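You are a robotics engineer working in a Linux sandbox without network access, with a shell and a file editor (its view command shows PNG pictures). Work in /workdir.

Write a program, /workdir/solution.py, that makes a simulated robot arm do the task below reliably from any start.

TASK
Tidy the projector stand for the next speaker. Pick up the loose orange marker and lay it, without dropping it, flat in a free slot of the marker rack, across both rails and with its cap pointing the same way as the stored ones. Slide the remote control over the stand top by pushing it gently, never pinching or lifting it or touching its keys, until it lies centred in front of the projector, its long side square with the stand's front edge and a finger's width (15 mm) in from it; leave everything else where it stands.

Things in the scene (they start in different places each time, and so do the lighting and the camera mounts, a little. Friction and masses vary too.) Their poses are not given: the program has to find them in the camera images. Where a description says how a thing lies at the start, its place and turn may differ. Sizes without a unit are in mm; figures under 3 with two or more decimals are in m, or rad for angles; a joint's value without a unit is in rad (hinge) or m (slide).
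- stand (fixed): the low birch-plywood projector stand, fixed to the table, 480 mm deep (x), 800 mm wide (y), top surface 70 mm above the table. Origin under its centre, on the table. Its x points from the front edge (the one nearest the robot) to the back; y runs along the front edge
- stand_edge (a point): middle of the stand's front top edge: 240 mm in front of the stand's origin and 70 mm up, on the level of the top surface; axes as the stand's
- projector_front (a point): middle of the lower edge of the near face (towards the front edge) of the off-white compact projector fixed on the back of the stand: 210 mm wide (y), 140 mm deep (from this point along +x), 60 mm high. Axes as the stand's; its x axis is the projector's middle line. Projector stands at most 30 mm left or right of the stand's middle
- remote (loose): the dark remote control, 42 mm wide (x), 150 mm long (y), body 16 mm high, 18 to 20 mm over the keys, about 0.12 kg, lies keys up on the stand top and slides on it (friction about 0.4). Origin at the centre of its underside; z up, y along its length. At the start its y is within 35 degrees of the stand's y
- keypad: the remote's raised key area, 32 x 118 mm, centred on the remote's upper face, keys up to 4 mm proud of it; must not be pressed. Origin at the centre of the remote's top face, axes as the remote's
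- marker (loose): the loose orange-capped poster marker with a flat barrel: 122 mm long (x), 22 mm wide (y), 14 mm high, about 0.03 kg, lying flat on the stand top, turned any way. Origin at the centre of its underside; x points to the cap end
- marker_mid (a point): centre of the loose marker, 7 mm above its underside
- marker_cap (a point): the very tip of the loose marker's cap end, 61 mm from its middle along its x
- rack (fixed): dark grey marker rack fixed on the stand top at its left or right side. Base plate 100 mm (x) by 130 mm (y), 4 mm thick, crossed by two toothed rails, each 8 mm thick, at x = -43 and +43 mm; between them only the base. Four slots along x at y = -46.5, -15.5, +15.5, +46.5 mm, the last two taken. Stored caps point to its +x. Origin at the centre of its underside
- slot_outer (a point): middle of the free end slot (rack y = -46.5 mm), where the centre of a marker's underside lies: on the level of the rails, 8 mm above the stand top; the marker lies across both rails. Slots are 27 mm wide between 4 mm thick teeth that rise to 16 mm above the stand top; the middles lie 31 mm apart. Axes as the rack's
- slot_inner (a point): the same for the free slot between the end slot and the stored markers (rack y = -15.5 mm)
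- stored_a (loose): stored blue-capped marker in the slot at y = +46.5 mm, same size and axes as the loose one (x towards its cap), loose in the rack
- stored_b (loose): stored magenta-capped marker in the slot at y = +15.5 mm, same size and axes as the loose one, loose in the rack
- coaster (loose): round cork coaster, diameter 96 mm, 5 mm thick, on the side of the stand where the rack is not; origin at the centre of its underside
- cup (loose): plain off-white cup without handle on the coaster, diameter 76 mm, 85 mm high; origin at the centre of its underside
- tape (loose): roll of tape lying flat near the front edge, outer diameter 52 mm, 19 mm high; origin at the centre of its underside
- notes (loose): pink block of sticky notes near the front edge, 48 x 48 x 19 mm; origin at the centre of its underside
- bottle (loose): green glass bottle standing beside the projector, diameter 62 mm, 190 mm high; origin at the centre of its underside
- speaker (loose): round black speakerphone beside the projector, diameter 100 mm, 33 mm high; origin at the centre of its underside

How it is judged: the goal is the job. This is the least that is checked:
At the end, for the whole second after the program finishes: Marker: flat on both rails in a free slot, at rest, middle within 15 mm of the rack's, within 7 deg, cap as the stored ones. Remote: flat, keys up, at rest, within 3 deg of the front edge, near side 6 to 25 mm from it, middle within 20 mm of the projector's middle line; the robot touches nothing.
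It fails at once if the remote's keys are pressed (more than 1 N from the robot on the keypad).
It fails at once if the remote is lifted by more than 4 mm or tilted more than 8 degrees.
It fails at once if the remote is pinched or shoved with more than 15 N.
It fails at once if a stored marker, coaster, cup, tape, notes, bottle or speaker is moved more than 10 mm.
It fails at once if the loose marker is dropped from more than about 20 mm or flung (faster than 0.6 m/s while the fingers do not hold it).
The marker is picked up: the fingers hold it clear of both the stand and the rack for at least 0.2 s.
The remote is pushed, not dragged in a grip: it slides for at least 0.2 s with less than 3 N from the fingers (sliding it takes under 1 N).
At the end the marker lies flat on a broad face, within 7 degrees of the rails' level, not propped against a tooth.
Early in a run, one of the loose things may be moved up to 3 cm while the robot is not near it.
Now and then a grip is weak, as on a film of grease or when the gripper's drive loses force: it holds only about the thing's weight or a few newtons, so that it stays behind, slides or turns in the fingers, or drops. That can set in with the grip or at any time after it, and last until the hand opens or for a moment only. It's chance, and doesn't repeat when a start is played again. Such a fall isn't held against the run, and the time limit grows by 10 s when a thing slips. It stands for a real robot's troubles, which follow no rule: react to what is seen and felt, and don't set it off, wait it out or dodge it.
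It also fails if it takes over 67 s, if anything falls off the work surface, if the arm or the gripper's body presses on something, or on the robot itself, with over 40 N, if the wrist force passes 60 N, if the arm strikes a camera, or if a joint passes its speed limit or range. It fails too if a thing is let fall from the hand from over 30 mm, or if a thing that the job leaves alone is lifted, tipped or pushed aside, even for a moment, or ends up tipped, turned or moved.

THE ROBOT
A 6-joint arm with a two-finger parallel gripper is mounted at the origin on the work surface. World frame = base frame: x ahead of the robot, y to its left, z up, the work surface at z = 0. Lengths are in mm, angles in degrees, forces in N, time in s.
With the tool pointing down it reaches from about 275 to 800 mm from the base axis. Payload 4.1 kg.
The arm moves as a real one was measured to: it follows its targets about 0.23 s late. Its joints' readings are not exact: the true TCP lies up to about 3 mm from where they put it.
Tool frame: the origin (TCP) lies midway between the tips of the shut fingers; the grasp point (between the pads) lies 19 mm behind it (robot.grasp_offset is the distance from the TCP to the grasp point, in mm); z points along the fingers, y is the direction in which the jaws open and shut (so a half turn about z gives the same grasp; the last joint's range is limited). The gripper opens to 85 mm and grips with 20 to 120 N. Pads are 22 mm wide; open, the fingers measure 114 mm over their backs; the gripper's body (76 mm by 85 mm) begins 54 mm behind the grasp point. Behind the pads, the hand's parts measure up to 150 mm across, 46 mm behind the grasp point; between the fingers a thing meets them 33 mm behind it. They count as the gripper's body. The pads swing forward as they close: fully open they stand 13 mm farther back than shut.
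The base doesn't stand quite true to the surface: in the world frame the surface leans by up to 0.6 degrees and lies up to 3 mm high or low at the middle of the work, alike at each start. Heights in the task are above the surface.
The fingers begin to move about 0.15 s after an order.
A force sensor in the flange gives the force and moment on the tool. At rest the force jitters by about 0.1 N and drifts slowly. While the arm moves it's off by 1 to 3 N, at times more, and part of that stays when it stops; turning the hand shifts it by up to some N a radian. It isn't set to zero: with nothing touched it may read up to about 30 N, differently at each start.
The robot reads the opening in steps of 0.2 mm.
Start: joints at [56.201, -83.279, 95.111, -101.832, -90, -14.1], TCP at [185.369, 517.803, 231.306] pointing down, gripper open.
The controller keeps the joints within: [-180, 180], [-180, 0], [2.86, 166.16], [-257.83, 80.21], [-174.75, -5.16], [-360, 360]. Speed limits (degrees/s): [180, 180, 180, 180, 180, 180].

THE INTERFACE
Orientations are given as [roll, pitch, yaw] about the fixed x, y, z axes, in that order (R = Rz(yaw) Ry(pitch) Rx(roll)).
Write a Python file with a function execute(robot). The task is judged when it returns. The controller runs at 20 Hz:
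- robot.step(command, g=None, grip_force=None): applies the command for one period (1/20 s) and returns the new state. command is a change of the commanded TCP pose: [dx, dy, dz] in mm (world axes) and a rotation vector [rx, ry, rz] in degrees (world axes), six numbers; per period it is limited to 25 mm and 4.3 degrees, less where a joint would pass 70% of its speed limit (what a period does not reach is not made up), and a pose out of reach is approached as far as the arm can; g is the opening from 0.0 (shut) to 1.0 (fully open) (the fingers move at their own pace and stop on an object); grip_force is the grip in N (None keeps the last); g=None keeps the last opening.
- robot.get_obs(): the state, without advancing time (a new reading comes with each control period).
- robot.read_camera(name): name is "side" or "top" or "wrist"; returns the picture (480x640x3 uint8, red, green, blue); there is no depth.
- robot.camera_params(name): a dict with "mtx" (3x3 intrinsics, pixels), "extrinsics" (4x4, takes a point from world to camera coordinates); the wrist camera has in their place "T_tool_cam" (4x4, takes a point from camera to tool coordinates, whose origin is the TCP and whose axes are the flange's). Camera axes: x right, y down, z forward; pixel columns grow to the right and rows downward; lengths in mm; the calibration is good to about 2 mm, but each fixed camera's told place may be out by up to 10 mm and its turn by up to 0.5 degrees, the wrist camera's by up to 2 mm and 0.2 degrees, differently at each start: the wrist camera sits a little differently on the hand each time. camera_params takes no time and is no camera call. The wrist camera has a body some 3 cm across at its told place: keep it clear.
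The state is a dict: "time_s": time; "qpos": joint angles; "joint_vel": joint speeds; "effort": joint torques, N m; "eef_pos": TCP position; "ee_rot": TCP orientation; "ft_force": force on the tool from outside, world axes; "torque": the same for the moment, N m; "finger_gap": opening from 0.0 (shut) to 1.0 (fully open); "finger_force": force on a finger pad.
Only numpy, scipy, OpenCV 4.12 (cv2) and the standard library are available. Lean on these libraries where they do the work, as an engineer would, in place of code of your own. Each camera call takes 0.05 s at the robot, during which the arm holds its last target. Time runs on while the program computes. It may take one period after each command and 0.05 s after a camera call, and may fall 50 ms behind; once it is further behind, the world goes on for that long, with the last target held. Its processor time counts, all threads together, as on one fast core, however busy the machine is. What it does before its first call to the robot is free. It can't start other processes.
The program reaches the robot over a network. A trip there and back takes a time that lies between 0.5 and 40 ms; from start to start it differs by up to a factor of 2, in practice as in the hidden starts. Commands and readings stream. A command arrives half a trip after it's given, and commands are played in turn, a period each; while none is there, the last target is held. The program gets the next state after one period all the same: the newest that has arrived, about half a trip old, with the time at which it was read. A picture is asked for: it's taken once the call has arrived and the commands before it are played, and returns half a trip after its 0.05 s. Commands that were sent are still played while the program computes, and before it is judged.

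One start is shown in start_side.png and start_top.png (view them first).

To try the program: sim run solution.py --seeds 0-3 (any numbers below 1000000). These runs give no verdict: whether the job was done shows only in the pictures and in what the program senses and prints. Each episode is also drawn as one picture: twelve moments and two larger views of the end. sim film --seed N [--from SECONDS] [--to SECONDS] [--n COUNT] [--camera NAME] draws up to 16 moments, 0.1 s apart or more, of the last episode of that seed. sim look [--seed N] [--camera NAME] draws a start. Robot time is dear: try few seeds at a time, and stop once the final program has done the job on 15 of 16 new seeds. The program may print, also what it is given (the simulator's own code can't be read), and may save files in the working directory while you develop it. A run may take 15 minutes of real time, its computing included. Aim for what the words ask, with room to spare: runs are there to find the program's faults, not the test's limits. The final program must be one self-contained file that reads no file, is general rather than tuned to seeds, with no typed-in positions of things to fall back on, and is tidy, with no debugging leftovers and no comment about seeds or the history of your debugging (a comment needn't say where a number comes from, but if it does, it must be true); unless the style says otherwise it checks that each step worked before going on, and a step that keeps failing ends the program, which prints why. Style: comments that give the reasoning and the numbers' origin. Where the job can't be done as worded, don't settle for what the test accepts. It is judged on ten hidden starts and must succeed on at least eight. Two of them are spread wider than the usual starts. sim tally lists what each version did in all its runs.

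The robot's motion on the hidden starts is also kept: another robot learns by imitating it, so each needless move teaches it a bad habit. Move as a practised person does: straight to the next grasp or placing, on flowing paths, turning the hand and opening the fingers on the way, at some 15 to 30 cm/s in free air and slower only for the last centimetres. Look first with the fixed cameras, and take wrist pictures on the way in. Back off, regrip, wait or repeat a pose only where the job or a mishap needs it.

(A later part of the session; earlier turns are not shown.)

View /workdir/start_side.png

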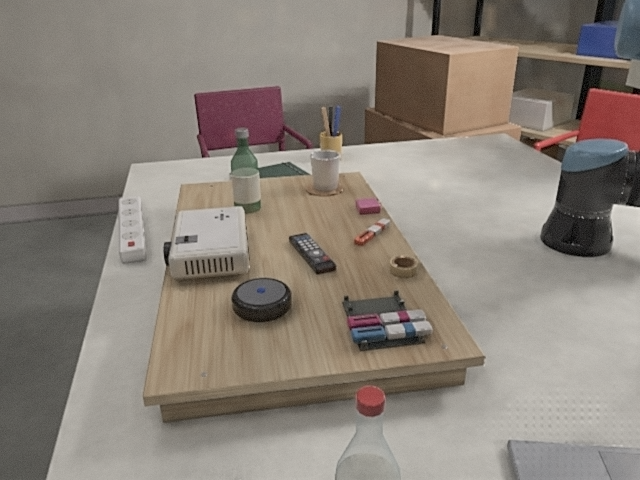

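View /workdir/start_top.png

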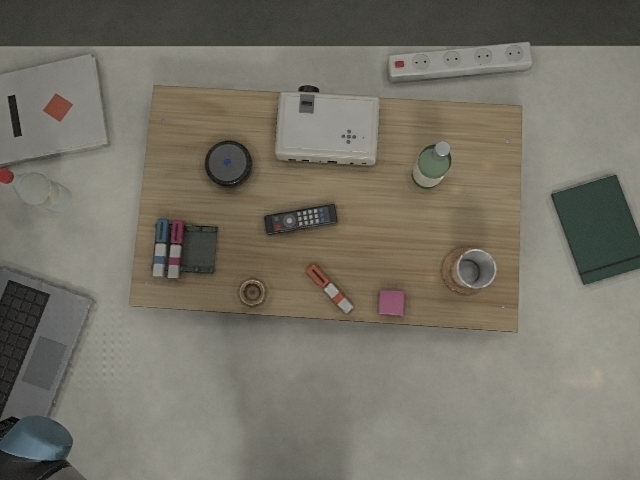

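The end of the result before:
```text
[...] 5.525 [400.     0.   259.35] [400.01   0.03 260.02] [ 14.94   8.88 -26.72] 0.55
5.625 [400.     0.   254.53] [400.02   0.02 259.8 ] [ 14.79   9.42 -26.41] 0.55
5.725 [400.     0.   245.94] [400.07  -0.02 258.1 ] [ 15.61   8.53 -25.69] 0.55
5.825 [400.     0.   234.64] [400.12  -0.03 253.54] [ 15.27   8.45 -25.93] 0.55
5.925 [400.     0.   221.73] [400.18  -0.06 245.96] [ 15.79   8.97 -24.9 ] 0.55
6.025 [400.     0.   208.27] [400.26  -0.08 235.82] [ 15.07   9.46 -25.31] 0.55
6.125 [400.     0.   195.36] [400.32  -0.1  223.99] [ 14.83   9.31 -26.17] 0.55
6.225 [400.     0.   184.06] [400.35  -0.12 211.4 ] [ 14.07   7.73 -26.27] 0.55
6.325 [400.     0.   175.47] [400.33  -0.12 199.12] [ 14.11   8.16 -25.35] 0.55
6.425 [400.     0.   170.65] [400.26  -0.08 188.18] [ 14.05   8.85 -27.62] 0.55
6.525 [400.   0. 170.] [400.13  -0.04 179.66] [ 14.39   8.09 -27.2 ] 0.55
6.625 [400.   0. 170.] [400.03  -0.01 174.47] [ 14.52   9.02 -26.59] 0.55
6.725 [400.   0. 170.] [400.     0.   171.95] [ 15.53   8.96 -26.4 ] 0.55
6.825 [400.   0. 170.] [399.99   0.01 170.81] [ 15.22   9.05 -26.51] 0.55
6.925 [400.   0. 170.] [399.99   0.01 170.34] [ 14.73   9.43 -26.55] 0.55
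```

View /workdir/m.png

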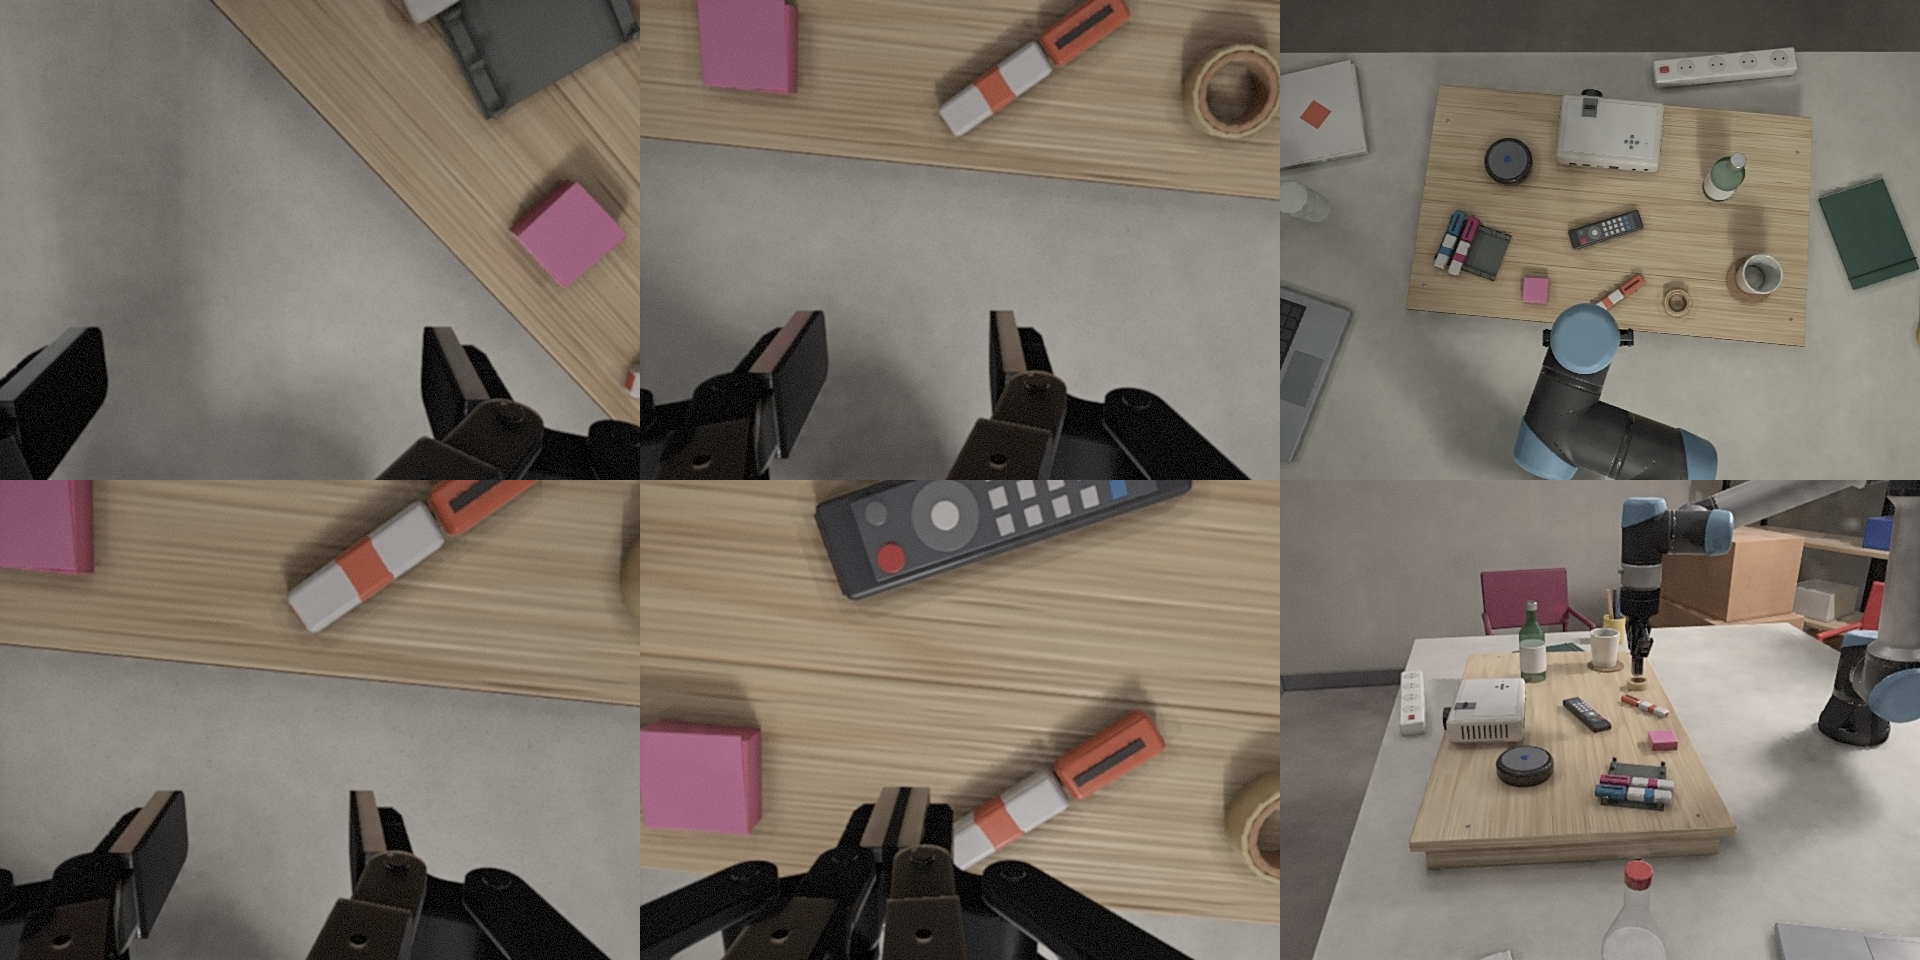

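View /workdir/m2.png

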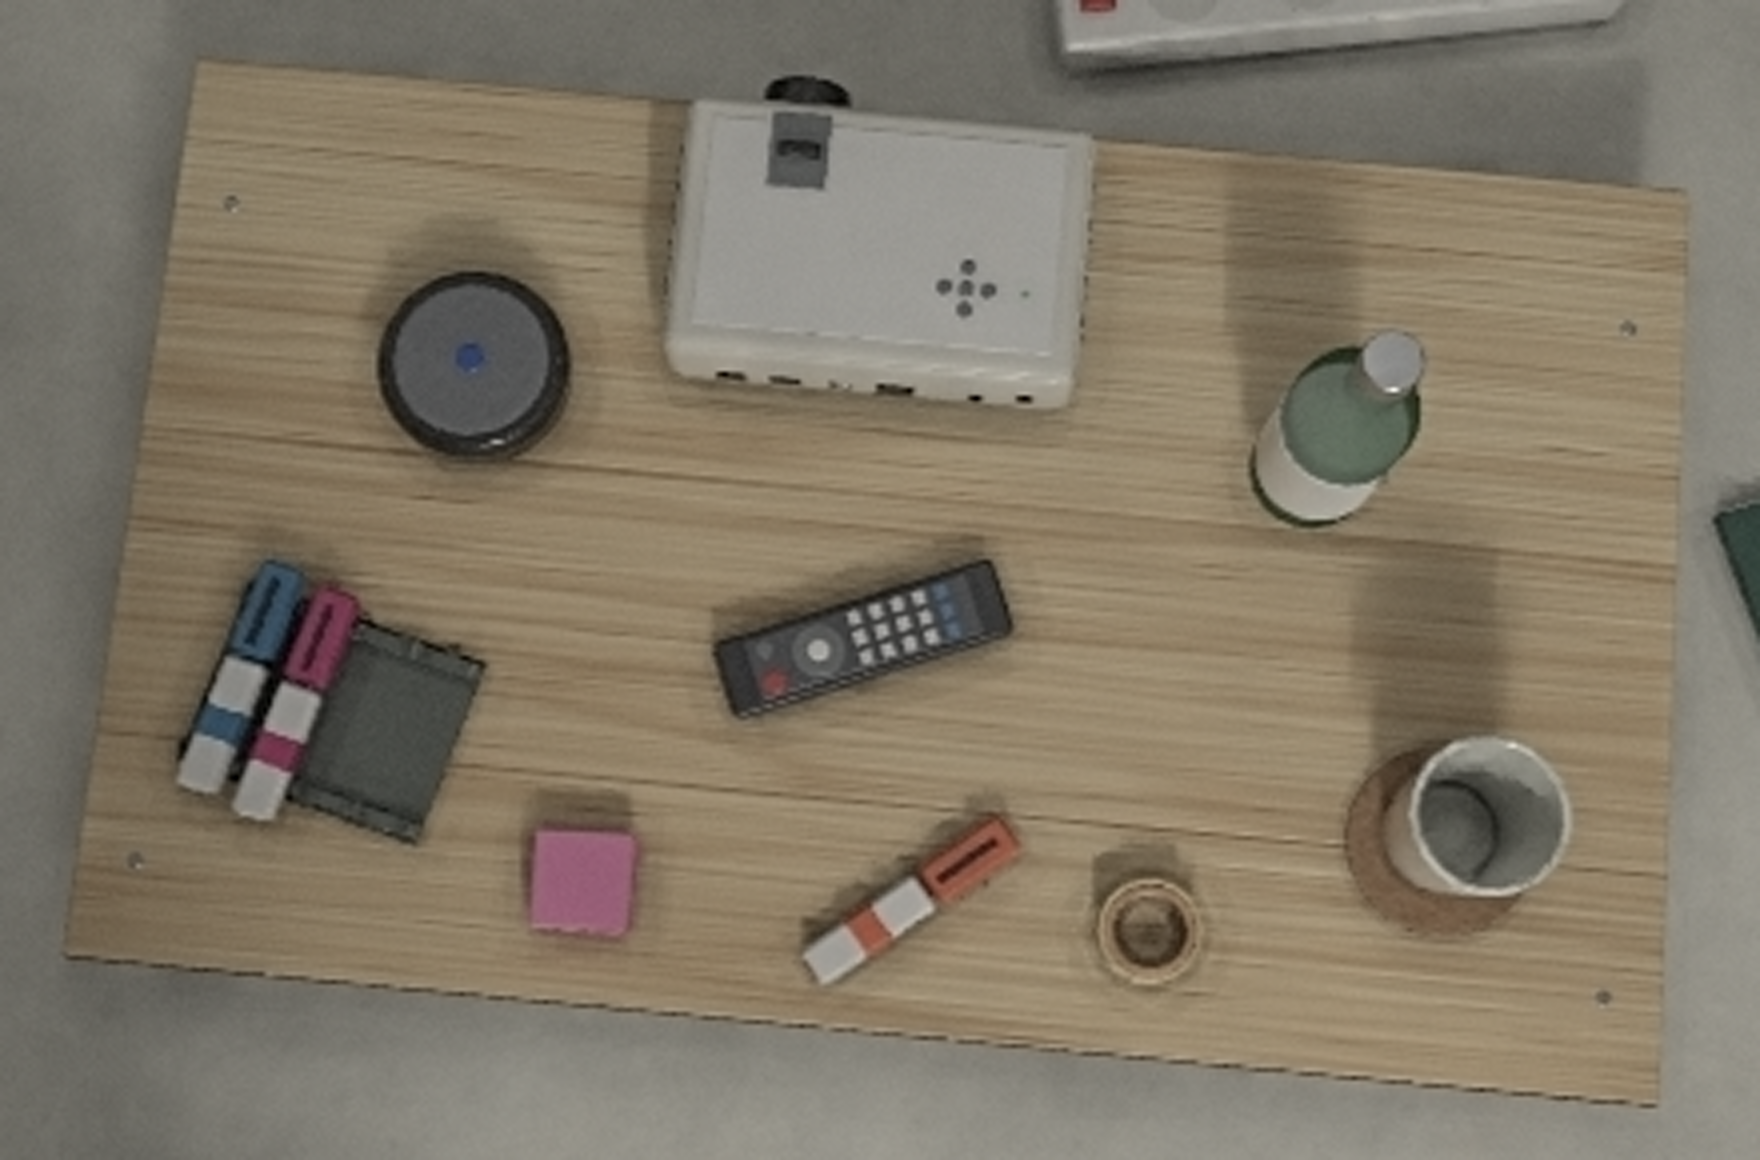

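```bash
cd /workdir; mkdir -p L; time (for s in $(seq 0 47); do f=$(sim look --seed $s --camera top | awk '{print $2}'); cp $f L/top_$s.png; done); python3 -c "
import cv2,numpy as np
im=[cv2.imread(f'L/top_{i}.png')[60:380,70:570] for i in range(6,30)]
cv2.imwrite('m.png',np.vstack([np.hstack(im[k:k+4]) for k in range(0,24,4)]))"
```

View /workdir/m.png

```text

real	1m51.386s
user	0m1.931s
sys	0m0.530s
```

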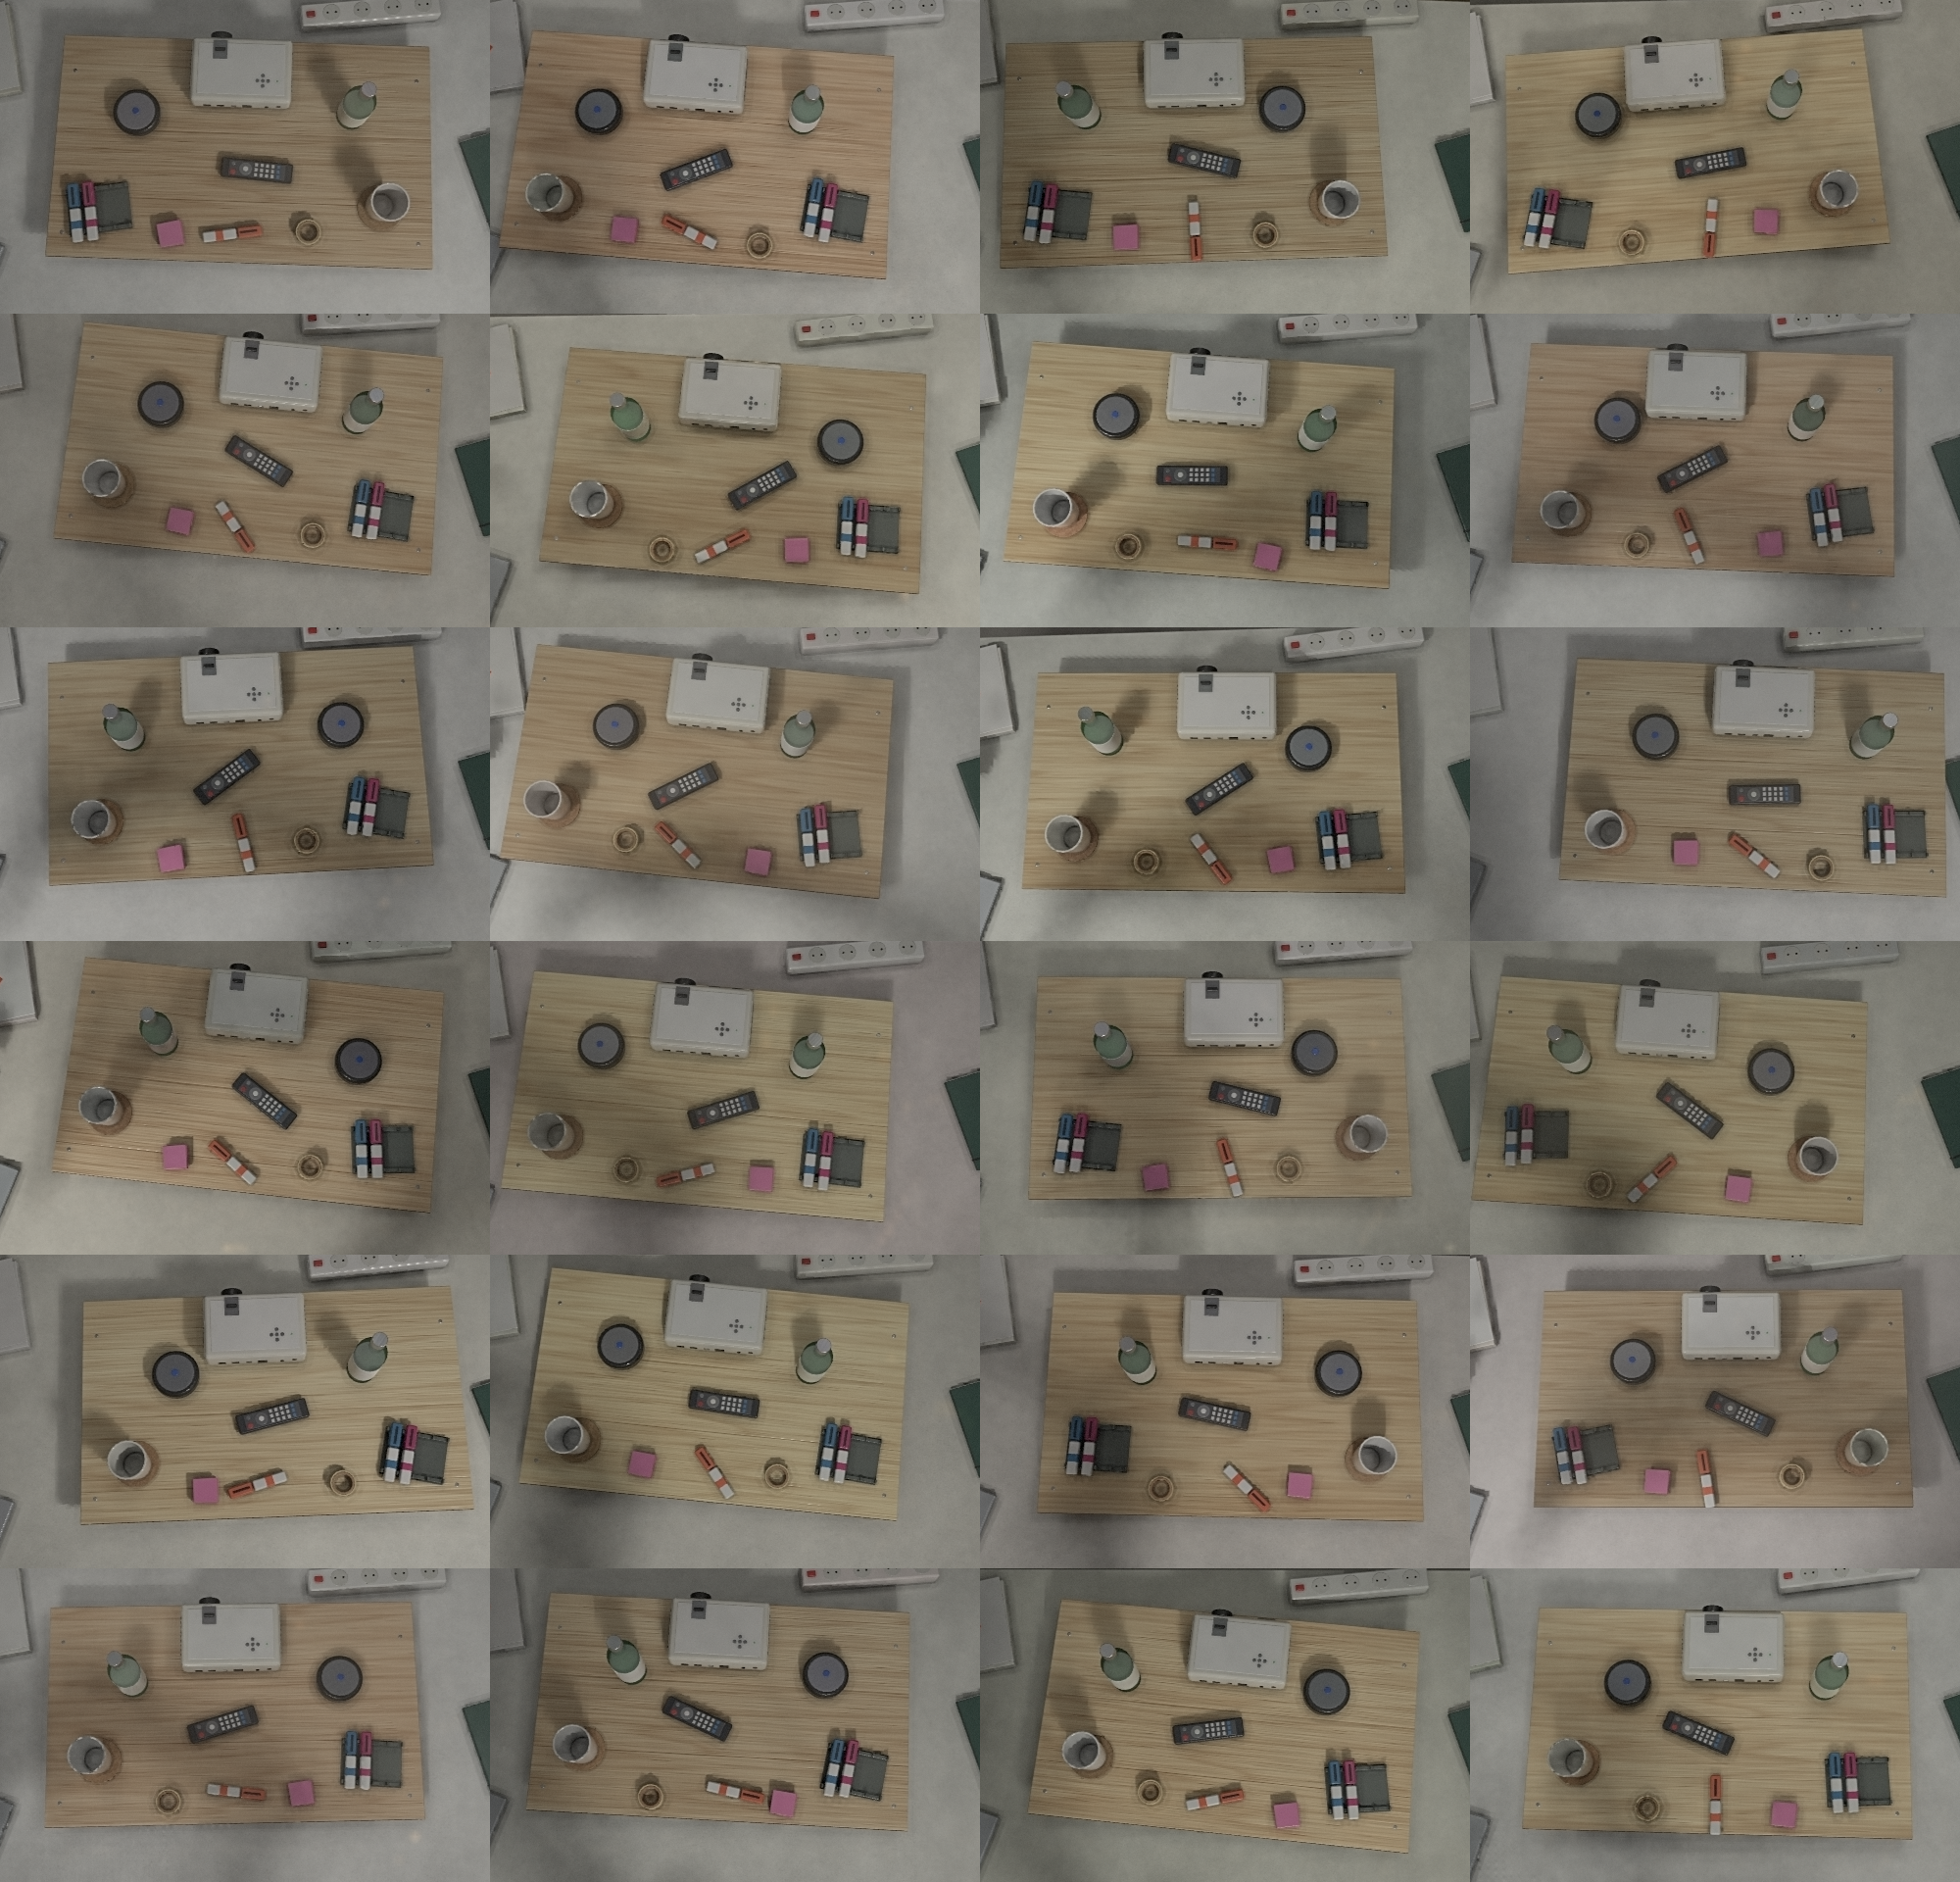

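```bash
cd /workdir; cat > col.py <<'E'
import cv2,numpy as np,pickle
D=pickle.load(open('d/probe_0.pkl','rb'))
ims=[cv2.imread(f'L/top_{i}.png')[...,::-1] for i in (7,8,18,19,21)]+[D['w'][0][0],D['w'][3][0]]
rows=[]
for im in ims:
    f=np.log(cv2.GaussianBlur(im.astype(np.float32),(0,0),0.8)+8)
    c1=f[...,0]-f[...,1]; c2=f[...,1]-f[...,2]
    rows.append(np.hstack([im[...,::-1]]+[cv2.applyColorMap(np.clip((c+0.2)*255,0,255).astype(np.uint8),cv2.COLORMAP_TURBO) for c in (c1,c2)]))
cv2.imwrite('m.png',np.vstack([r[60:380] for r in rows[:4]]+rows[5:]))
for i in range(0,48,2):
    im=cv2.imread(f'L/top_{i}.png')[...,::-1]; f=np.log(cv2.GaussianBlur(im.astype(np.float32),(0,0),0.8)+8)
    c=np.dstack([f[...,0]-f[...,1],f[...,1]-f[...,2],f.mean(2)])
    print(i,np.median(c[150:290,190:480].reshape(-1,3),0).round(2),np.median(c[370:470,190:480].reshape(-1,3),0).round(2))
E
python3 col.py
```

View /workdir/m.png

```text
0 [0.11 0.2  4.86] [0.01 0.06 5.03]
2 [0.1  0.21 4.67] [0.01 0.03 4.91]
4 [0.1  0.23 4.74] [0.03 0.03 4.93]
6 [0.12 0.19 4.7 ] [0.   0.03 5.04]
8 [0.1  0.21 4.73] [0.   0.07 5.02]
10 [0.12 0.2  4.74] [0.02 0.06 4.88]
12 [0.09 0.23 4.69] [-0.01  0.05  5.03]
14 [0.1  0.19 4.6 ] [0.01 0.03 5.03]
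16 [0.1  0.22 4.77] [0.   0.05 5.07]
18 [0.12 0.2  4.76] [0.02 0.07 5.  ]
20 [0.11 0.21 4.67] [0.01 0.07 4.81]
22 [0.09 0.2  4.87] [0.01 0.05 5.03]
24 [0.12 0.22 4.78] [0.03 0.04 4.96]
26 [0.14 0.18 4.69] [0.01 0.03 4.96]
28 [0.11 0.22 4.83] [-0.    0.08  4.91]
30 [0.12 0.23 4.65] [0.02 0.03 5.09]
32 [0.11 0.21 4.76] [0.01 0.04 5.11]
34 [0.14 0.19 4.76] [0.01 0.04 4.98]
36 [0.12 0.19 4.63] [0.01 0.02 4.94]
38 [0.08 0.22 4.75] [0.01 0.05 5.11]
40 [0.13 0.19 4.75] [0.01 0.06 4.97]
42 [0.12 0.21 4.76] [0.02 0.08 4.95]
44 [0.1  0.24 4.8 ] [-0.01  0.06  4.86]
46 [0.09 0.21 4.66] [-0.01  0.07  4.88]
```

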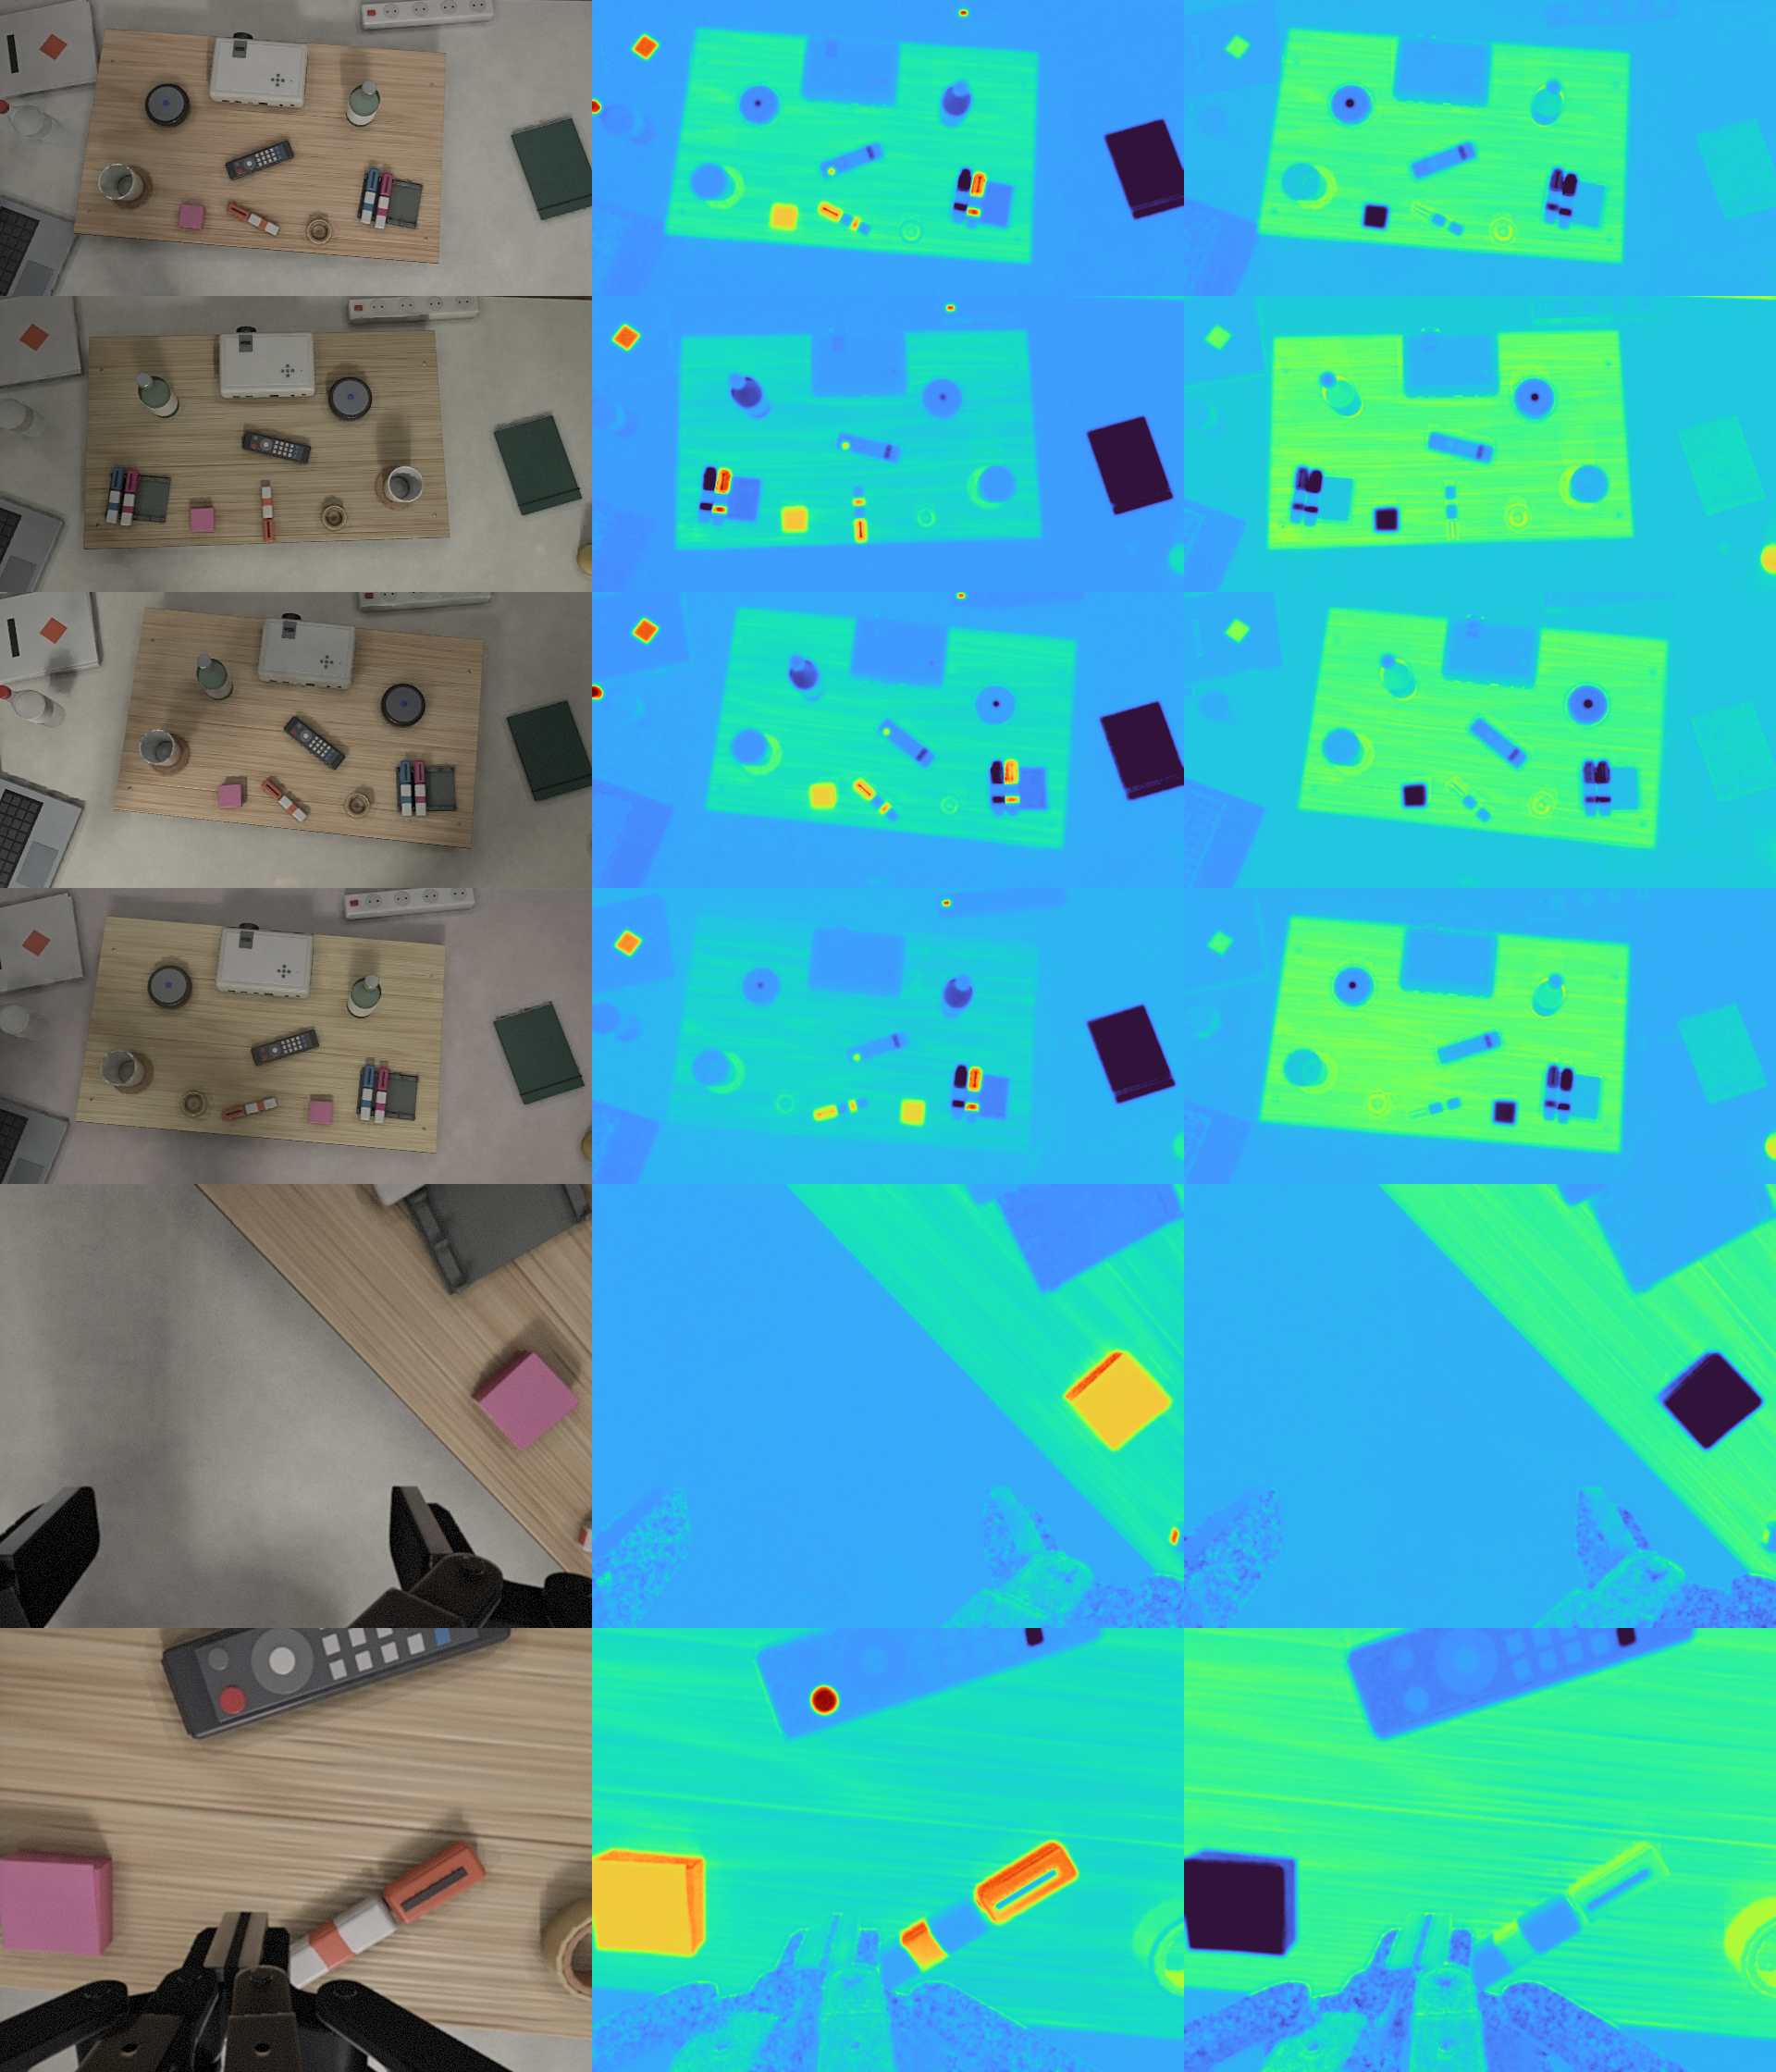

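```bash
cd /workdir; cat > p1.py <<'E'
import numpy as np, cv2
from scipy.optimize import least_squares
from scipy.spatial.transform import Rotation
cv2.setNumThreads(1)
def rz(a):
    c,s=np.cos(np.radians(a)),np.sin(np.radians(a)); return np.array([[c,-s,0],[s,c,0],[0,0,1.]])
def place(pose,pts): return np.asarray(pts,float)@rz(pose[3]).T+pose[:3]
def ramp(v,lo,hi): return np.clip((v-lo)/(hi-lo),0,1).astype(np.float32)
class View:
    def __init__(s,img,K,E,stand=None):
        s.img=img; s.K=K; s.P=K@E[:3]; s.eye=-E[:3,:3].T@E[:3,3]
        f=cv2.log(cv2.GaussianBlur(img.astype(np.float32),(0,0),0.8)+8)
        s.red=f[...,0]-f[...,1]; s.yel=f[...,1]-f[...,2]
        s.luma=cv2.cvtColor(img,cv2.COLOR_RGB2GRAY).astype(np.float32)
        r,y=s.red[::4,::4],s.yel[::4,::4]
        m=(r+y>0.18)&(r<0.25)&(y>0.08)
        wr,wy=np.median(r[m]),np.median(y[m]); w=wr+wy
        warm=ramp(s.red+s.yel,0.35*w,0.85*w); hot=ramp(s.red,wr+0.08,wr+0.22); yel=ramp(s.yel,0.0,0.5*wy)
        blue=ramp(-s.red,0.08,0.2)
        s.maps=dict(wood=warm*(1-hot)*yel,orange=hot*yel,pink=hot*(1-yel),blue=blue*(1-yel),grey=(1-warm)*(1-hot)*(1-blue))
    def project(s,p):
        q=np.asarray(p)@s.P[:,:3].T+s.P[:,3]; return q[...,:2]/q[...,2:]
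    def H(s,frame):
        R=rz(frame[3]); return s.P@np.vstack([np.c_[R[:,0],R[:,1],frame[:3]],[0,0,1]])
def rect(x0,x1,y0,y1): return np.array([[x0,y0],[x1,y0],[x1,y1],[x0,y1]],float)
MARKER=dict(h=10,paint=[('orange',rect(13,61,-11,11),2),('orange',rect(-33,-19,-11,11),1),('grey',rect(-61,-33,-11,11),1),('grey',rect(-19,11,-11,11),1)])
REMOTE=dict(h=10,paint=[('grey',rect(-21,21,-75,75),4),('wood',rect(-31,-24,-75,75),1),('wood',rect(24,31,-75,75),1),('wood',rect(-21,21,78,85),.5),('wood',rect(-21,21,-85,-78),.5)])
RACK=dict(h=10,paint=[('grey',rect(-50,50,-65,0),3),('wood',rect(-50,50,-76,-68),1),('wood',rect(53,61,-65,0),.5),('wood',rect(-61,-53,-65,0),.5),('pink',rect(13,61,4.5,26.5),1),('blue',rect(13,61,35.5,57.5),1)])
PROJ=dict(h=50,paint=[('grey',rect(0,140,-105,105),3),('wood',rect(0,120,108,118),1),('wood',rect(0,120,-118,-108),1),('wood',rect(-25,-15,-105,105),1)])
NOTES=dict(h=15,paint=[('pink',rect(-24,24,-24,24),1)])
def search(v,T,frame,half,yaws,res):
    r=int(max(np.hypot(*p.T).max() for _,p,_ in T['paint'])/res)+2
    nx,ny=int(half[0]/res)+r,int(half[1]/res)+r
    H=v.H(frame+[0,0,T['h'],0])@[[res,0,-nx*res],[0,res,-ny*res],[0,0,1]]
    flat={c:cv2.warpPerspective(v.maps[c],H,(2*nx+1,2*ny+1),flags=cv2.INTER_LINEAR|cv2.WARP_INVERSE_MAP) for c,_,_ in T['paint']}
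    tot=sum(w for *_,w in T['paint']); best=(-1,None)
    for a in yaws:
        t={c:np.zeros((2*r+1,)*2,np.float32) for c in flat}
        for c,p,w in T['paint']:
            m=np.zeros((2*r+1,)*2,np.uint8); cv2.fillConvexPoly(m,np.int32((p@rz(a)[:2,:2].T/res+r)*16),1,shift=4); t[c]+=m*np.float32(w/tot/m.sum())
        sc=sum(cv2.matchTemplate(flat[c],t[c],cv2.TM_CCORR) for c in flat)
        _,mx,_,(i,j)=cv2.minMaxLoc(sc)
        if mx>best[0]: best=(mx,np.r_[place(frame,[(i+r-nx)*res,(j+r-ny)*res,0]),frame[3]+a])
    return best
def find_stand(v):
    m=cv2.morphologyEx(np.uint8(v.maps['wood']>0.5),cv2.MORPH_OPEN,np.ones((3,3)))
    c=max(cv2.findContours(m,cv2.RETR_EXTERNAL,cv2.CHAIN_APPROX_NONE)[0],key=cv2.contourArea)
    p=cv2.perspectiveTransform(np.float32(c),np.linalg.inv(v.H(np.array([0,0,70.,0]))))
    (x,y),sz,a=cv2.minAreaRect(p); return np.array([x,y,70,(a+45)%90-45]),sz
def survey(v):
    st,sz=find_stand(v); at=lambda x,y:np.r_[place(st,[x,y,0]),st[3]]
    return dict(stand=(sz,st),marker=search(v,MARKER,at(-110,0),(140,260),range(0,360,12),4),remote=search(v,REMOTE,at(-40,0),(110,180),range(-48,49,6),3),
      rack=search(v,RACK,at(-110,0),(100,350),range(-30,31,6),4),proj=search(v,PROJ,at(90,0),(40,45),[0],2),notes=search(v,NOTES,at(-180,0),(70,260),[0],3))
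E
cat > t1.py <<'E'
from p1 import *
import pickle,time
np.set_printoptions(precision=0,suppress=True,linewidth=200)
D=pickle.load(open('d/probe_0.pkl','rb')); P=D['P']['top']
for i in range(48):
    im=np.ascontiguousarray(cv2.imread(f'L/top_{i}.png')[...,::-1]); t=time.time()
    S=survey(View(im,P['mtx'],P['extrinsics'])); t=time.time()-t; st=S['stand'][1]
    def rel(p): return np.r_[((p[:3]-st[:3])@rz(st[3]))[:2]+[240,0],p[3]-st[3]]
    print(i,'%.2f'%t,st,np.array(S['stand'][0]),*['%s %.2f %s'%(k[:3],S[k][0],rel(S[k][1])) for k in list(S)[1:]], 'dy %.0f'%(rel(S['remote'][1])-rel(S['proj'][1]))[1])
E
python3 t1.py
```

```text
0 0.07 [665. -49.  70.  -6.] [803. 486.] mar 0.76 [ 66. -20. 312.] rem 0.88 [197.  12.  24.] rac 0.90 [134. 280. -12.] pro 0.99 [324.  24.   0.] not 0.97 [ 60. 144.   0.] dy -12
1 0.05 [655.  41.  70.   6.] [471. 788.] mar 0.75 [ 70.  20. 216.] rem 0.84 [206.  30.  18.] rac 0.87 [ 122. -284.    0.] pro 0.98 [320.  -6.   0.] not 0.90 [  69. -138.    0.] dy 36
2 0.06 [665. -12.  70.  -6.] [784. 474.] mar 0.74 [ 70.  -8. 228.] rem 0.84 [206. -36. -36.] rac 0.89 [118. 284. -12.] pro 0.98 [322.  10.   0.] not 0.94 [ 48. 132.   0.] dy -46
3 0.06 [680. -51.  70.  -1.] [792. 481.] mar 0.76 [ 62. -24.  36.] rem 0.87 [209. -45.  -6.] rac 0.89 [118. 288.   0.] pro 0.98 [310.   0.   0.] not 0.90 [  69. -135.    0.] dy -45
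4 0.05 [656.  33.  70.  -6.] [779. 471.] mar 0.70 [ 70. -32. 120.] rem 0.82 [197.  51.  -6.] rac 0.88 [ 130. -276.   -6.] pro 0.98 [322.  -6.   0.] not 0.90 [  63. -135.    0.] dy 57
5 0.05 [671.  41.  70.  -3.] [792. 478.] mar 0.70 [ 62.  24. 276.] rem 0.85 [203. -33.  30.] rac 0.90 [114. 292.  -6.] pro 0.99 [310.  -8.   0.] not 0.92 [ 42. 138.   0.] dy -25
6 0.05 [665. -14.  70.  -2.] [794. 480.] mar 0.72 [ 58.  16. 276.] rem 0.83 [191. -33.  -6.] rac 0.88 [ 98. 292.  12.] pro 0.99 [324.   8.   0.] not 0.92 [ 54. 141.   0.] dy -41
7 0.05 [663.  51.  70.  -5.] [794. 480.] mar 0.72 [62.  8. 72.] rem 0.86 [194.   6.  24.] rac 0.88 [ 126. -284.   -6.] pro 0.99 [318.  22.   0.] not 0.94 [ 57. 141.   0.] dy -16
8 0.05 [667.  52.  70.   1.] [483. 797.] mar 0.73 [-10. -12.  12.] rem 0.86 [209. -27. -18.] rac 0.90 [106. 276.  -6.] pro 0.99 [320. -10.   0.] not 0.96 [ 54. 135.   0.] dy -17
9 0.05 [671.  29.  70.   4.] [481. 785.] mar 0.72 [-10. -12. 348.] rem 0.83 [197. -33.   6.] rac 0.87 [ 98. 288. -12.] pro 0.97 [320.  26.   0.] not 0.90 [  66. -138.    0.] dy -59
10 0.05 [701. -33.  70.  -6.] [792. 481.] mar 0.69 [ 62.  16. 216.] rem 0.83 [206. -15. -30.] rac 0.84 [ 122. -280.   -6.] pro 0.98 [318. -24.   0.] not 0.90 [ 63. 129.   0.] dy 9
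11 0.05 [656. -25.  70.  -5.] [780. 474.] mar 0.70 [ 70.  20. 300.] rem 0.85 [203. -54.  36.] rac 0.87 [ 130. -276.    0.] pro 0.97 [318.  28.   0.] not 0.91 [  72. -132.    0.] dy -82
12 0.05 [667.  24.  70.  -5.] [793. 480.] mar 0.70 [ 70. -20. 264.] rem 0.85 [206.  24.   0.] rac 0.88 [ 130. -284.    0.] pro 0.98 [316. -18.   0.] not 0.92 [  48. -144.    0.] dy 42
13 0.05 [677.  -4.  70.  -3.] [789. 478.] mar 0.67 [70. 32. 24.] rem 0.82 [209.  30.  30.] rac 0.83 [ 126. -276.    6.] pro 0.98 [314.  28.   0.] not 0.86 [  60. -135.    0.] dy 2
14 0.05 [698.  -2.  70.   2.] [486. 797.] mar 0.75 [62. -4. 12.] rem 0.86 [203.  24.  36.] rac 0.89 [ 118. -284.  -12.] pro 0.99 [318.   4.   0.] not 0.95 [ 39. 144.   0.] dy 20
15 0.06 [684.  52.  70.  -7.] [789. 474.] mar 0.68 [70. 28. 48.] rem 0.81 [191.  33.  36.] rac 0.82 [ 122. -276.    6.] pro 0.98 [320. -22.   0.] not 0.87 [  51. -138.    0.] dy 55
16 0.05 [661.   0.  70.  -1.] [783. 476.] mar 0.73 [ 70.   8. 216.] rem 0.85 [212.  -6.  36.] rac 0.88 [ 114. -276.    6.] pro 0.98 [318. -20.   0.] not 0.92 [  66. -135.    0.] dy 14
17 0.06 [ 669. -106.   70.   -3.] [801. 484.] mar 0.71 [62.  0. 48.] rem 0.84 [194. -18.   0.] rac 0.84 [ 122. -288.    0.] pro 0.99 [314.  -6.   0.] not 0.95 [ 66. 141.   0.] dy -12
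18 0.05 [683. -36.  70.  -6.] [790. 483.] mar 0.70 [62. 24. 48.] rem 0.86 [194. -30. -36.] rac 0.88 [ 118. -280.    6.] pro 0.98 [324.   8.   0.] not 0.91 [ 60. 141.   0.] dy -38
19 0.06 [659.  51.  70.  -6.] [789. 478.] mar 0.70 [ 62.  16. 108.] rem 0.81 [206. -51.  18.] rac 0.86 [ 114. -280.    0.] pro 0.98 [318.  12.   0.] not 0.90 [  69. -138.    0.] dy -63
20 0.06 [674.  -7.  70.  -0.] [792. 482.] mar 0.72 [ 62. -20.  12.] rem 0.86 [206. -54. -12.] rac 0.89 [110. 272.  -6.] pro 0.98 [318. -30.   0.] not 0.93 [ 45. 129.   0.] dy -24
21 0.06 [648.  65.  70.  -4.] [801. 487.] mar 0.70 [ 66.  32. 312.] rem 0.82 [209. -33. -36.] rac 0.79 [138. 280.   6.] pro 0.99 [324.  24.   0.] not 0.92 [  57. -144.    0.] dy -57
22 0.05 [669. -76.  70.   2.] [488. 807.] mar 0.76 [ 66.  40. 108.] rem 0.87 [203.   0.  12.] rac 0.90 [ 110. -288.  -12.] pro 0.99 [318.  32.   0.] not 0.97 [ 57. 144.   0.] dy -32
23 0.05 [693.  18.  70.  -6.] [789. 479.] mar 0.72 [ 62. -12.  36.] rem 0.84 [209. -18.  -6.] rac 0.87 [ 122. -284.   -6.] pro 0.98 [318.  16.   0.] not 0.93 [ 66. 138.   0.] dy -34
24 0.05 [664. -35.  70.  -2.] [793. 480.] mar 0.77 [ 62. -32. 228.] rem 0.85 [212.  36. -12.] rac 0.90 [138. 276.   0.] pro 0.98 [320.   2.   0.] not 0.92 [  69. -138.    0.] dy 34
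25 0.05 [681. -38.  70.  -0.] [782. 473.] mar 0.74 [62. 40. 12.] rem 0.84 [200. -27. -30.] rac 0.80 [114. 288.  12.] pro 0.98 [308. -14.   0.] not 0.89 [ 57. 138.   0.] dy -13
26 0.06 [678.   6.  70.   1.] [474. 786.] mar 0.70 [ 66.  -4. 264.] rem 0.84 [209.  21.  18.] rac 0.82 [ 122. -284.   -6.] pro 0.98 [322.   2.   0.] not 0.89 [  60. -135.    0.] dy 19
27 0.05 [684.   7.  70.  -4.] [786. 476.] mar 0.73 [ 62. -36. 264.] rem 0.84 [209.  51. -24.] rac 0.87 [ 118. -280.  -12.] pro 0.98 [322.  14.   0.] not 0.92 [  45. -132.    0.] dy 37
28 0.06 [657. -25.  70.  -6.] [786. 478.] mar 0.74 [ 70.  12. 288.] rem 0.85 [212.  36.  12.] rac 0.88 [ 118. -276.    6.] pro 0.98 [308.  -8.   0.] not 0.88 [  54. -138.    0.] dy 44
29 0.05 [661. -31.  70.  -2.] [800. 487.] mar 0.72 [58.  8.  0.] rem 0.84 [203.  45. -18.] rac 0.91 [ 110. -284.    0.] pro 0.98 [314. -22.   0.] not 0.93 [  39. -132.    0.] dy 67
30 0.05 [655. -12.  70.   2.] [481. 796.] mar 0.71 [66. -4. 84.] rem 0.82 [215. -24.  18.] rac 0.81 [134. 288.   6.] pro 0.99 [322.  26.   0.] not 0.93 [  51. -138.    0.] dy -50
31 0.06 [659.  -4.  70.  -2.] [782. 473.] mar 0.72 [66.  4. 84.] rem 0.84 [218.  33. -12.] rac 0.85 [ 130. -284.   12.] pro 0.98 [322. -30.   0.] not 0.92 [  48. -141.    0.] dy 63
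32 0.05 [684.   1.  70.  -1.] [801. 485.] mar 0.78 [ 58.  40. 264.] rem 0.88 [203. -27.  30.] rac 0.89 [122. 292.   6.] pro 0.99 [320.  30.   0.] not 0.93 [ 48. 141.   0.] dy -57
33 0.05 [694.  18.  70.  -4.] [812. 493.] mar 0.76 [ 58. -28.  96.] rem 0.87 [206.  27. -30.] rac 0.91 [ 106. -288.  -12.] pro 0.99 [320.  -8.   0.] not 0.95 [ 63. 147.   0.] dy 35
34 0.05 [659.  12.  70.   0.] [472. 781.] mar 0.66 [ 70. -12. 348.] rem 0.79 [194. -60.   0.] rac 0.79 [130. 276.   0.] pro 0.98 [318.  14.   0.] not 0.87 [ 45. 135.   0.] dy -74
35 0.05 [661.  25.  70.   6.] [488. 803.] mar 0.69 [ 58. -24. 348.] rem 0.83 [206.   9. -18.] rac 0.80 [138. 288.  -6.] pro 0.98 [318. -28.   0.] not 0.87 [  51. -141.    0.] dy 37
36 0.05 [672.  16.  70.  -2.] [797. 484.] mar 0.71 [ 62.  -4. 240.] rem 0.86 [194. -12. -12.] rac 0.83 [ 114. -292.   -6.] pro 0.99 [320.  -6.   0.] not 0.92 [ 42. 135.   0.] dy -6
37 0.05 [670. -12.  70.   3.] [486. 797.] mar 0.73 [ 62. -36. 336.] rem 0.87 [209.  54.  18.] rac 0.91 [106. 280.   6.] pro 0.99 [314.  -4.   0.] not 0.95 [ 45. 141.   0.] dy 58
38 0.05 [692.   3.  70.  -0.] [793. 481.] mar 0.72 [ 58. -20.  12.] rem 0.84 [194.  33. -18.] rac 0.84 [ 118. -284.  -12.] pro 0.98 [324. -26.   0.] not 0.91 [  51. -141.    0.] dy 59
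39 0.05 [668.  54.  70.  -2.] [782. 474.] mar 0.73 [-6. -0. 12.] rem 0.85 [194. -45.  18.] rac 0.87 [110. 276.   0.] pro 0.98 [320.  16.   0.] not 0.91 [ 57. 135.   0.] dy -61
40 0.05 [655. -61.  70.  -5.] [788. 477.] mar 0.72 [ 58.   0. 336.] rem 0.81 [191.   6. -24.] rac 0.84 [122. 280. -12.] pro 0.98 [320.  26.   0.] not 0.92 [ 51. 138.   0.] dy -20
41 0.05 [685.  11.  70.   3.] [492. 803.] mar 0.71 [ 58.  28. 312.] rem 0.77 [212. -42. -12.] rac 0.73 [ 114. -284.    6.] pro 0.98 [320.  -8.   0.] not 0.92 [  69. -141.    0.] dy -34
42 0.05 [687. -32.  70.   0.] [486. 799.] mar 0.72 [ 62. -44. 168.] rem 0.82 [197. -30. -24.] rac 0.80 [122. 288.  12.] pro 0.98 [314.  24.   0.] not 0.90 [  51. -141.    0.] dy -54
43 0.05 [685.   7.  70.   3.] [494. 808.] mar 0.74 [ 54.  -4. 348.] rem 0.86 [200.  45. -30.] rac 0.90 [106. 288.  12.] pro 0.99 [318. -14.   0.] not 0.92 [  48. -138.    0.] dy 59
44 0.05 [654. -69.  70.   7.] [477. 790.] mar 0.71 [-6. -8. 12.] rem 0.86 [212.   9. -18.] rac 0.88 [142. 292.   0.] pro 0.98 [314.  22.   0.] not 0.90 [  57. -138.    0.] dy -13
45 0.05 [680. -61.  70.   3.] [488. 803.] mar 0.72 [ 62.  -4. 240.] rem 0.87 [212.  27.  24.] rac 0.89 [ 114. -284.    6.] pro 0.99 [318.  18.   0.] not 0.95 [  60. -135.    0.] dy 9
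46 0.05 [702. -73.  70.   2.] [482. 796.] mar 0.73 [ 66. -24. 108.] rem 0.87 [200.  -6. -18.] rac 0.90 [130. 280.   0.] pro 0.99 [320. -22.   0.] not 0.90 [  69. -132.    0.] dy 16
47 0.05 [692.   1.  70.  -3.] [807. 492.] mar 0.74 [ 66.   0. 132.] rem 0.84 [188.  42. -30.] rac 0.90 [ 114. -288.    6.] pro 0.99 [322. -10.   0.] not 0.93 [  66. -132.    0.] dy 52
```

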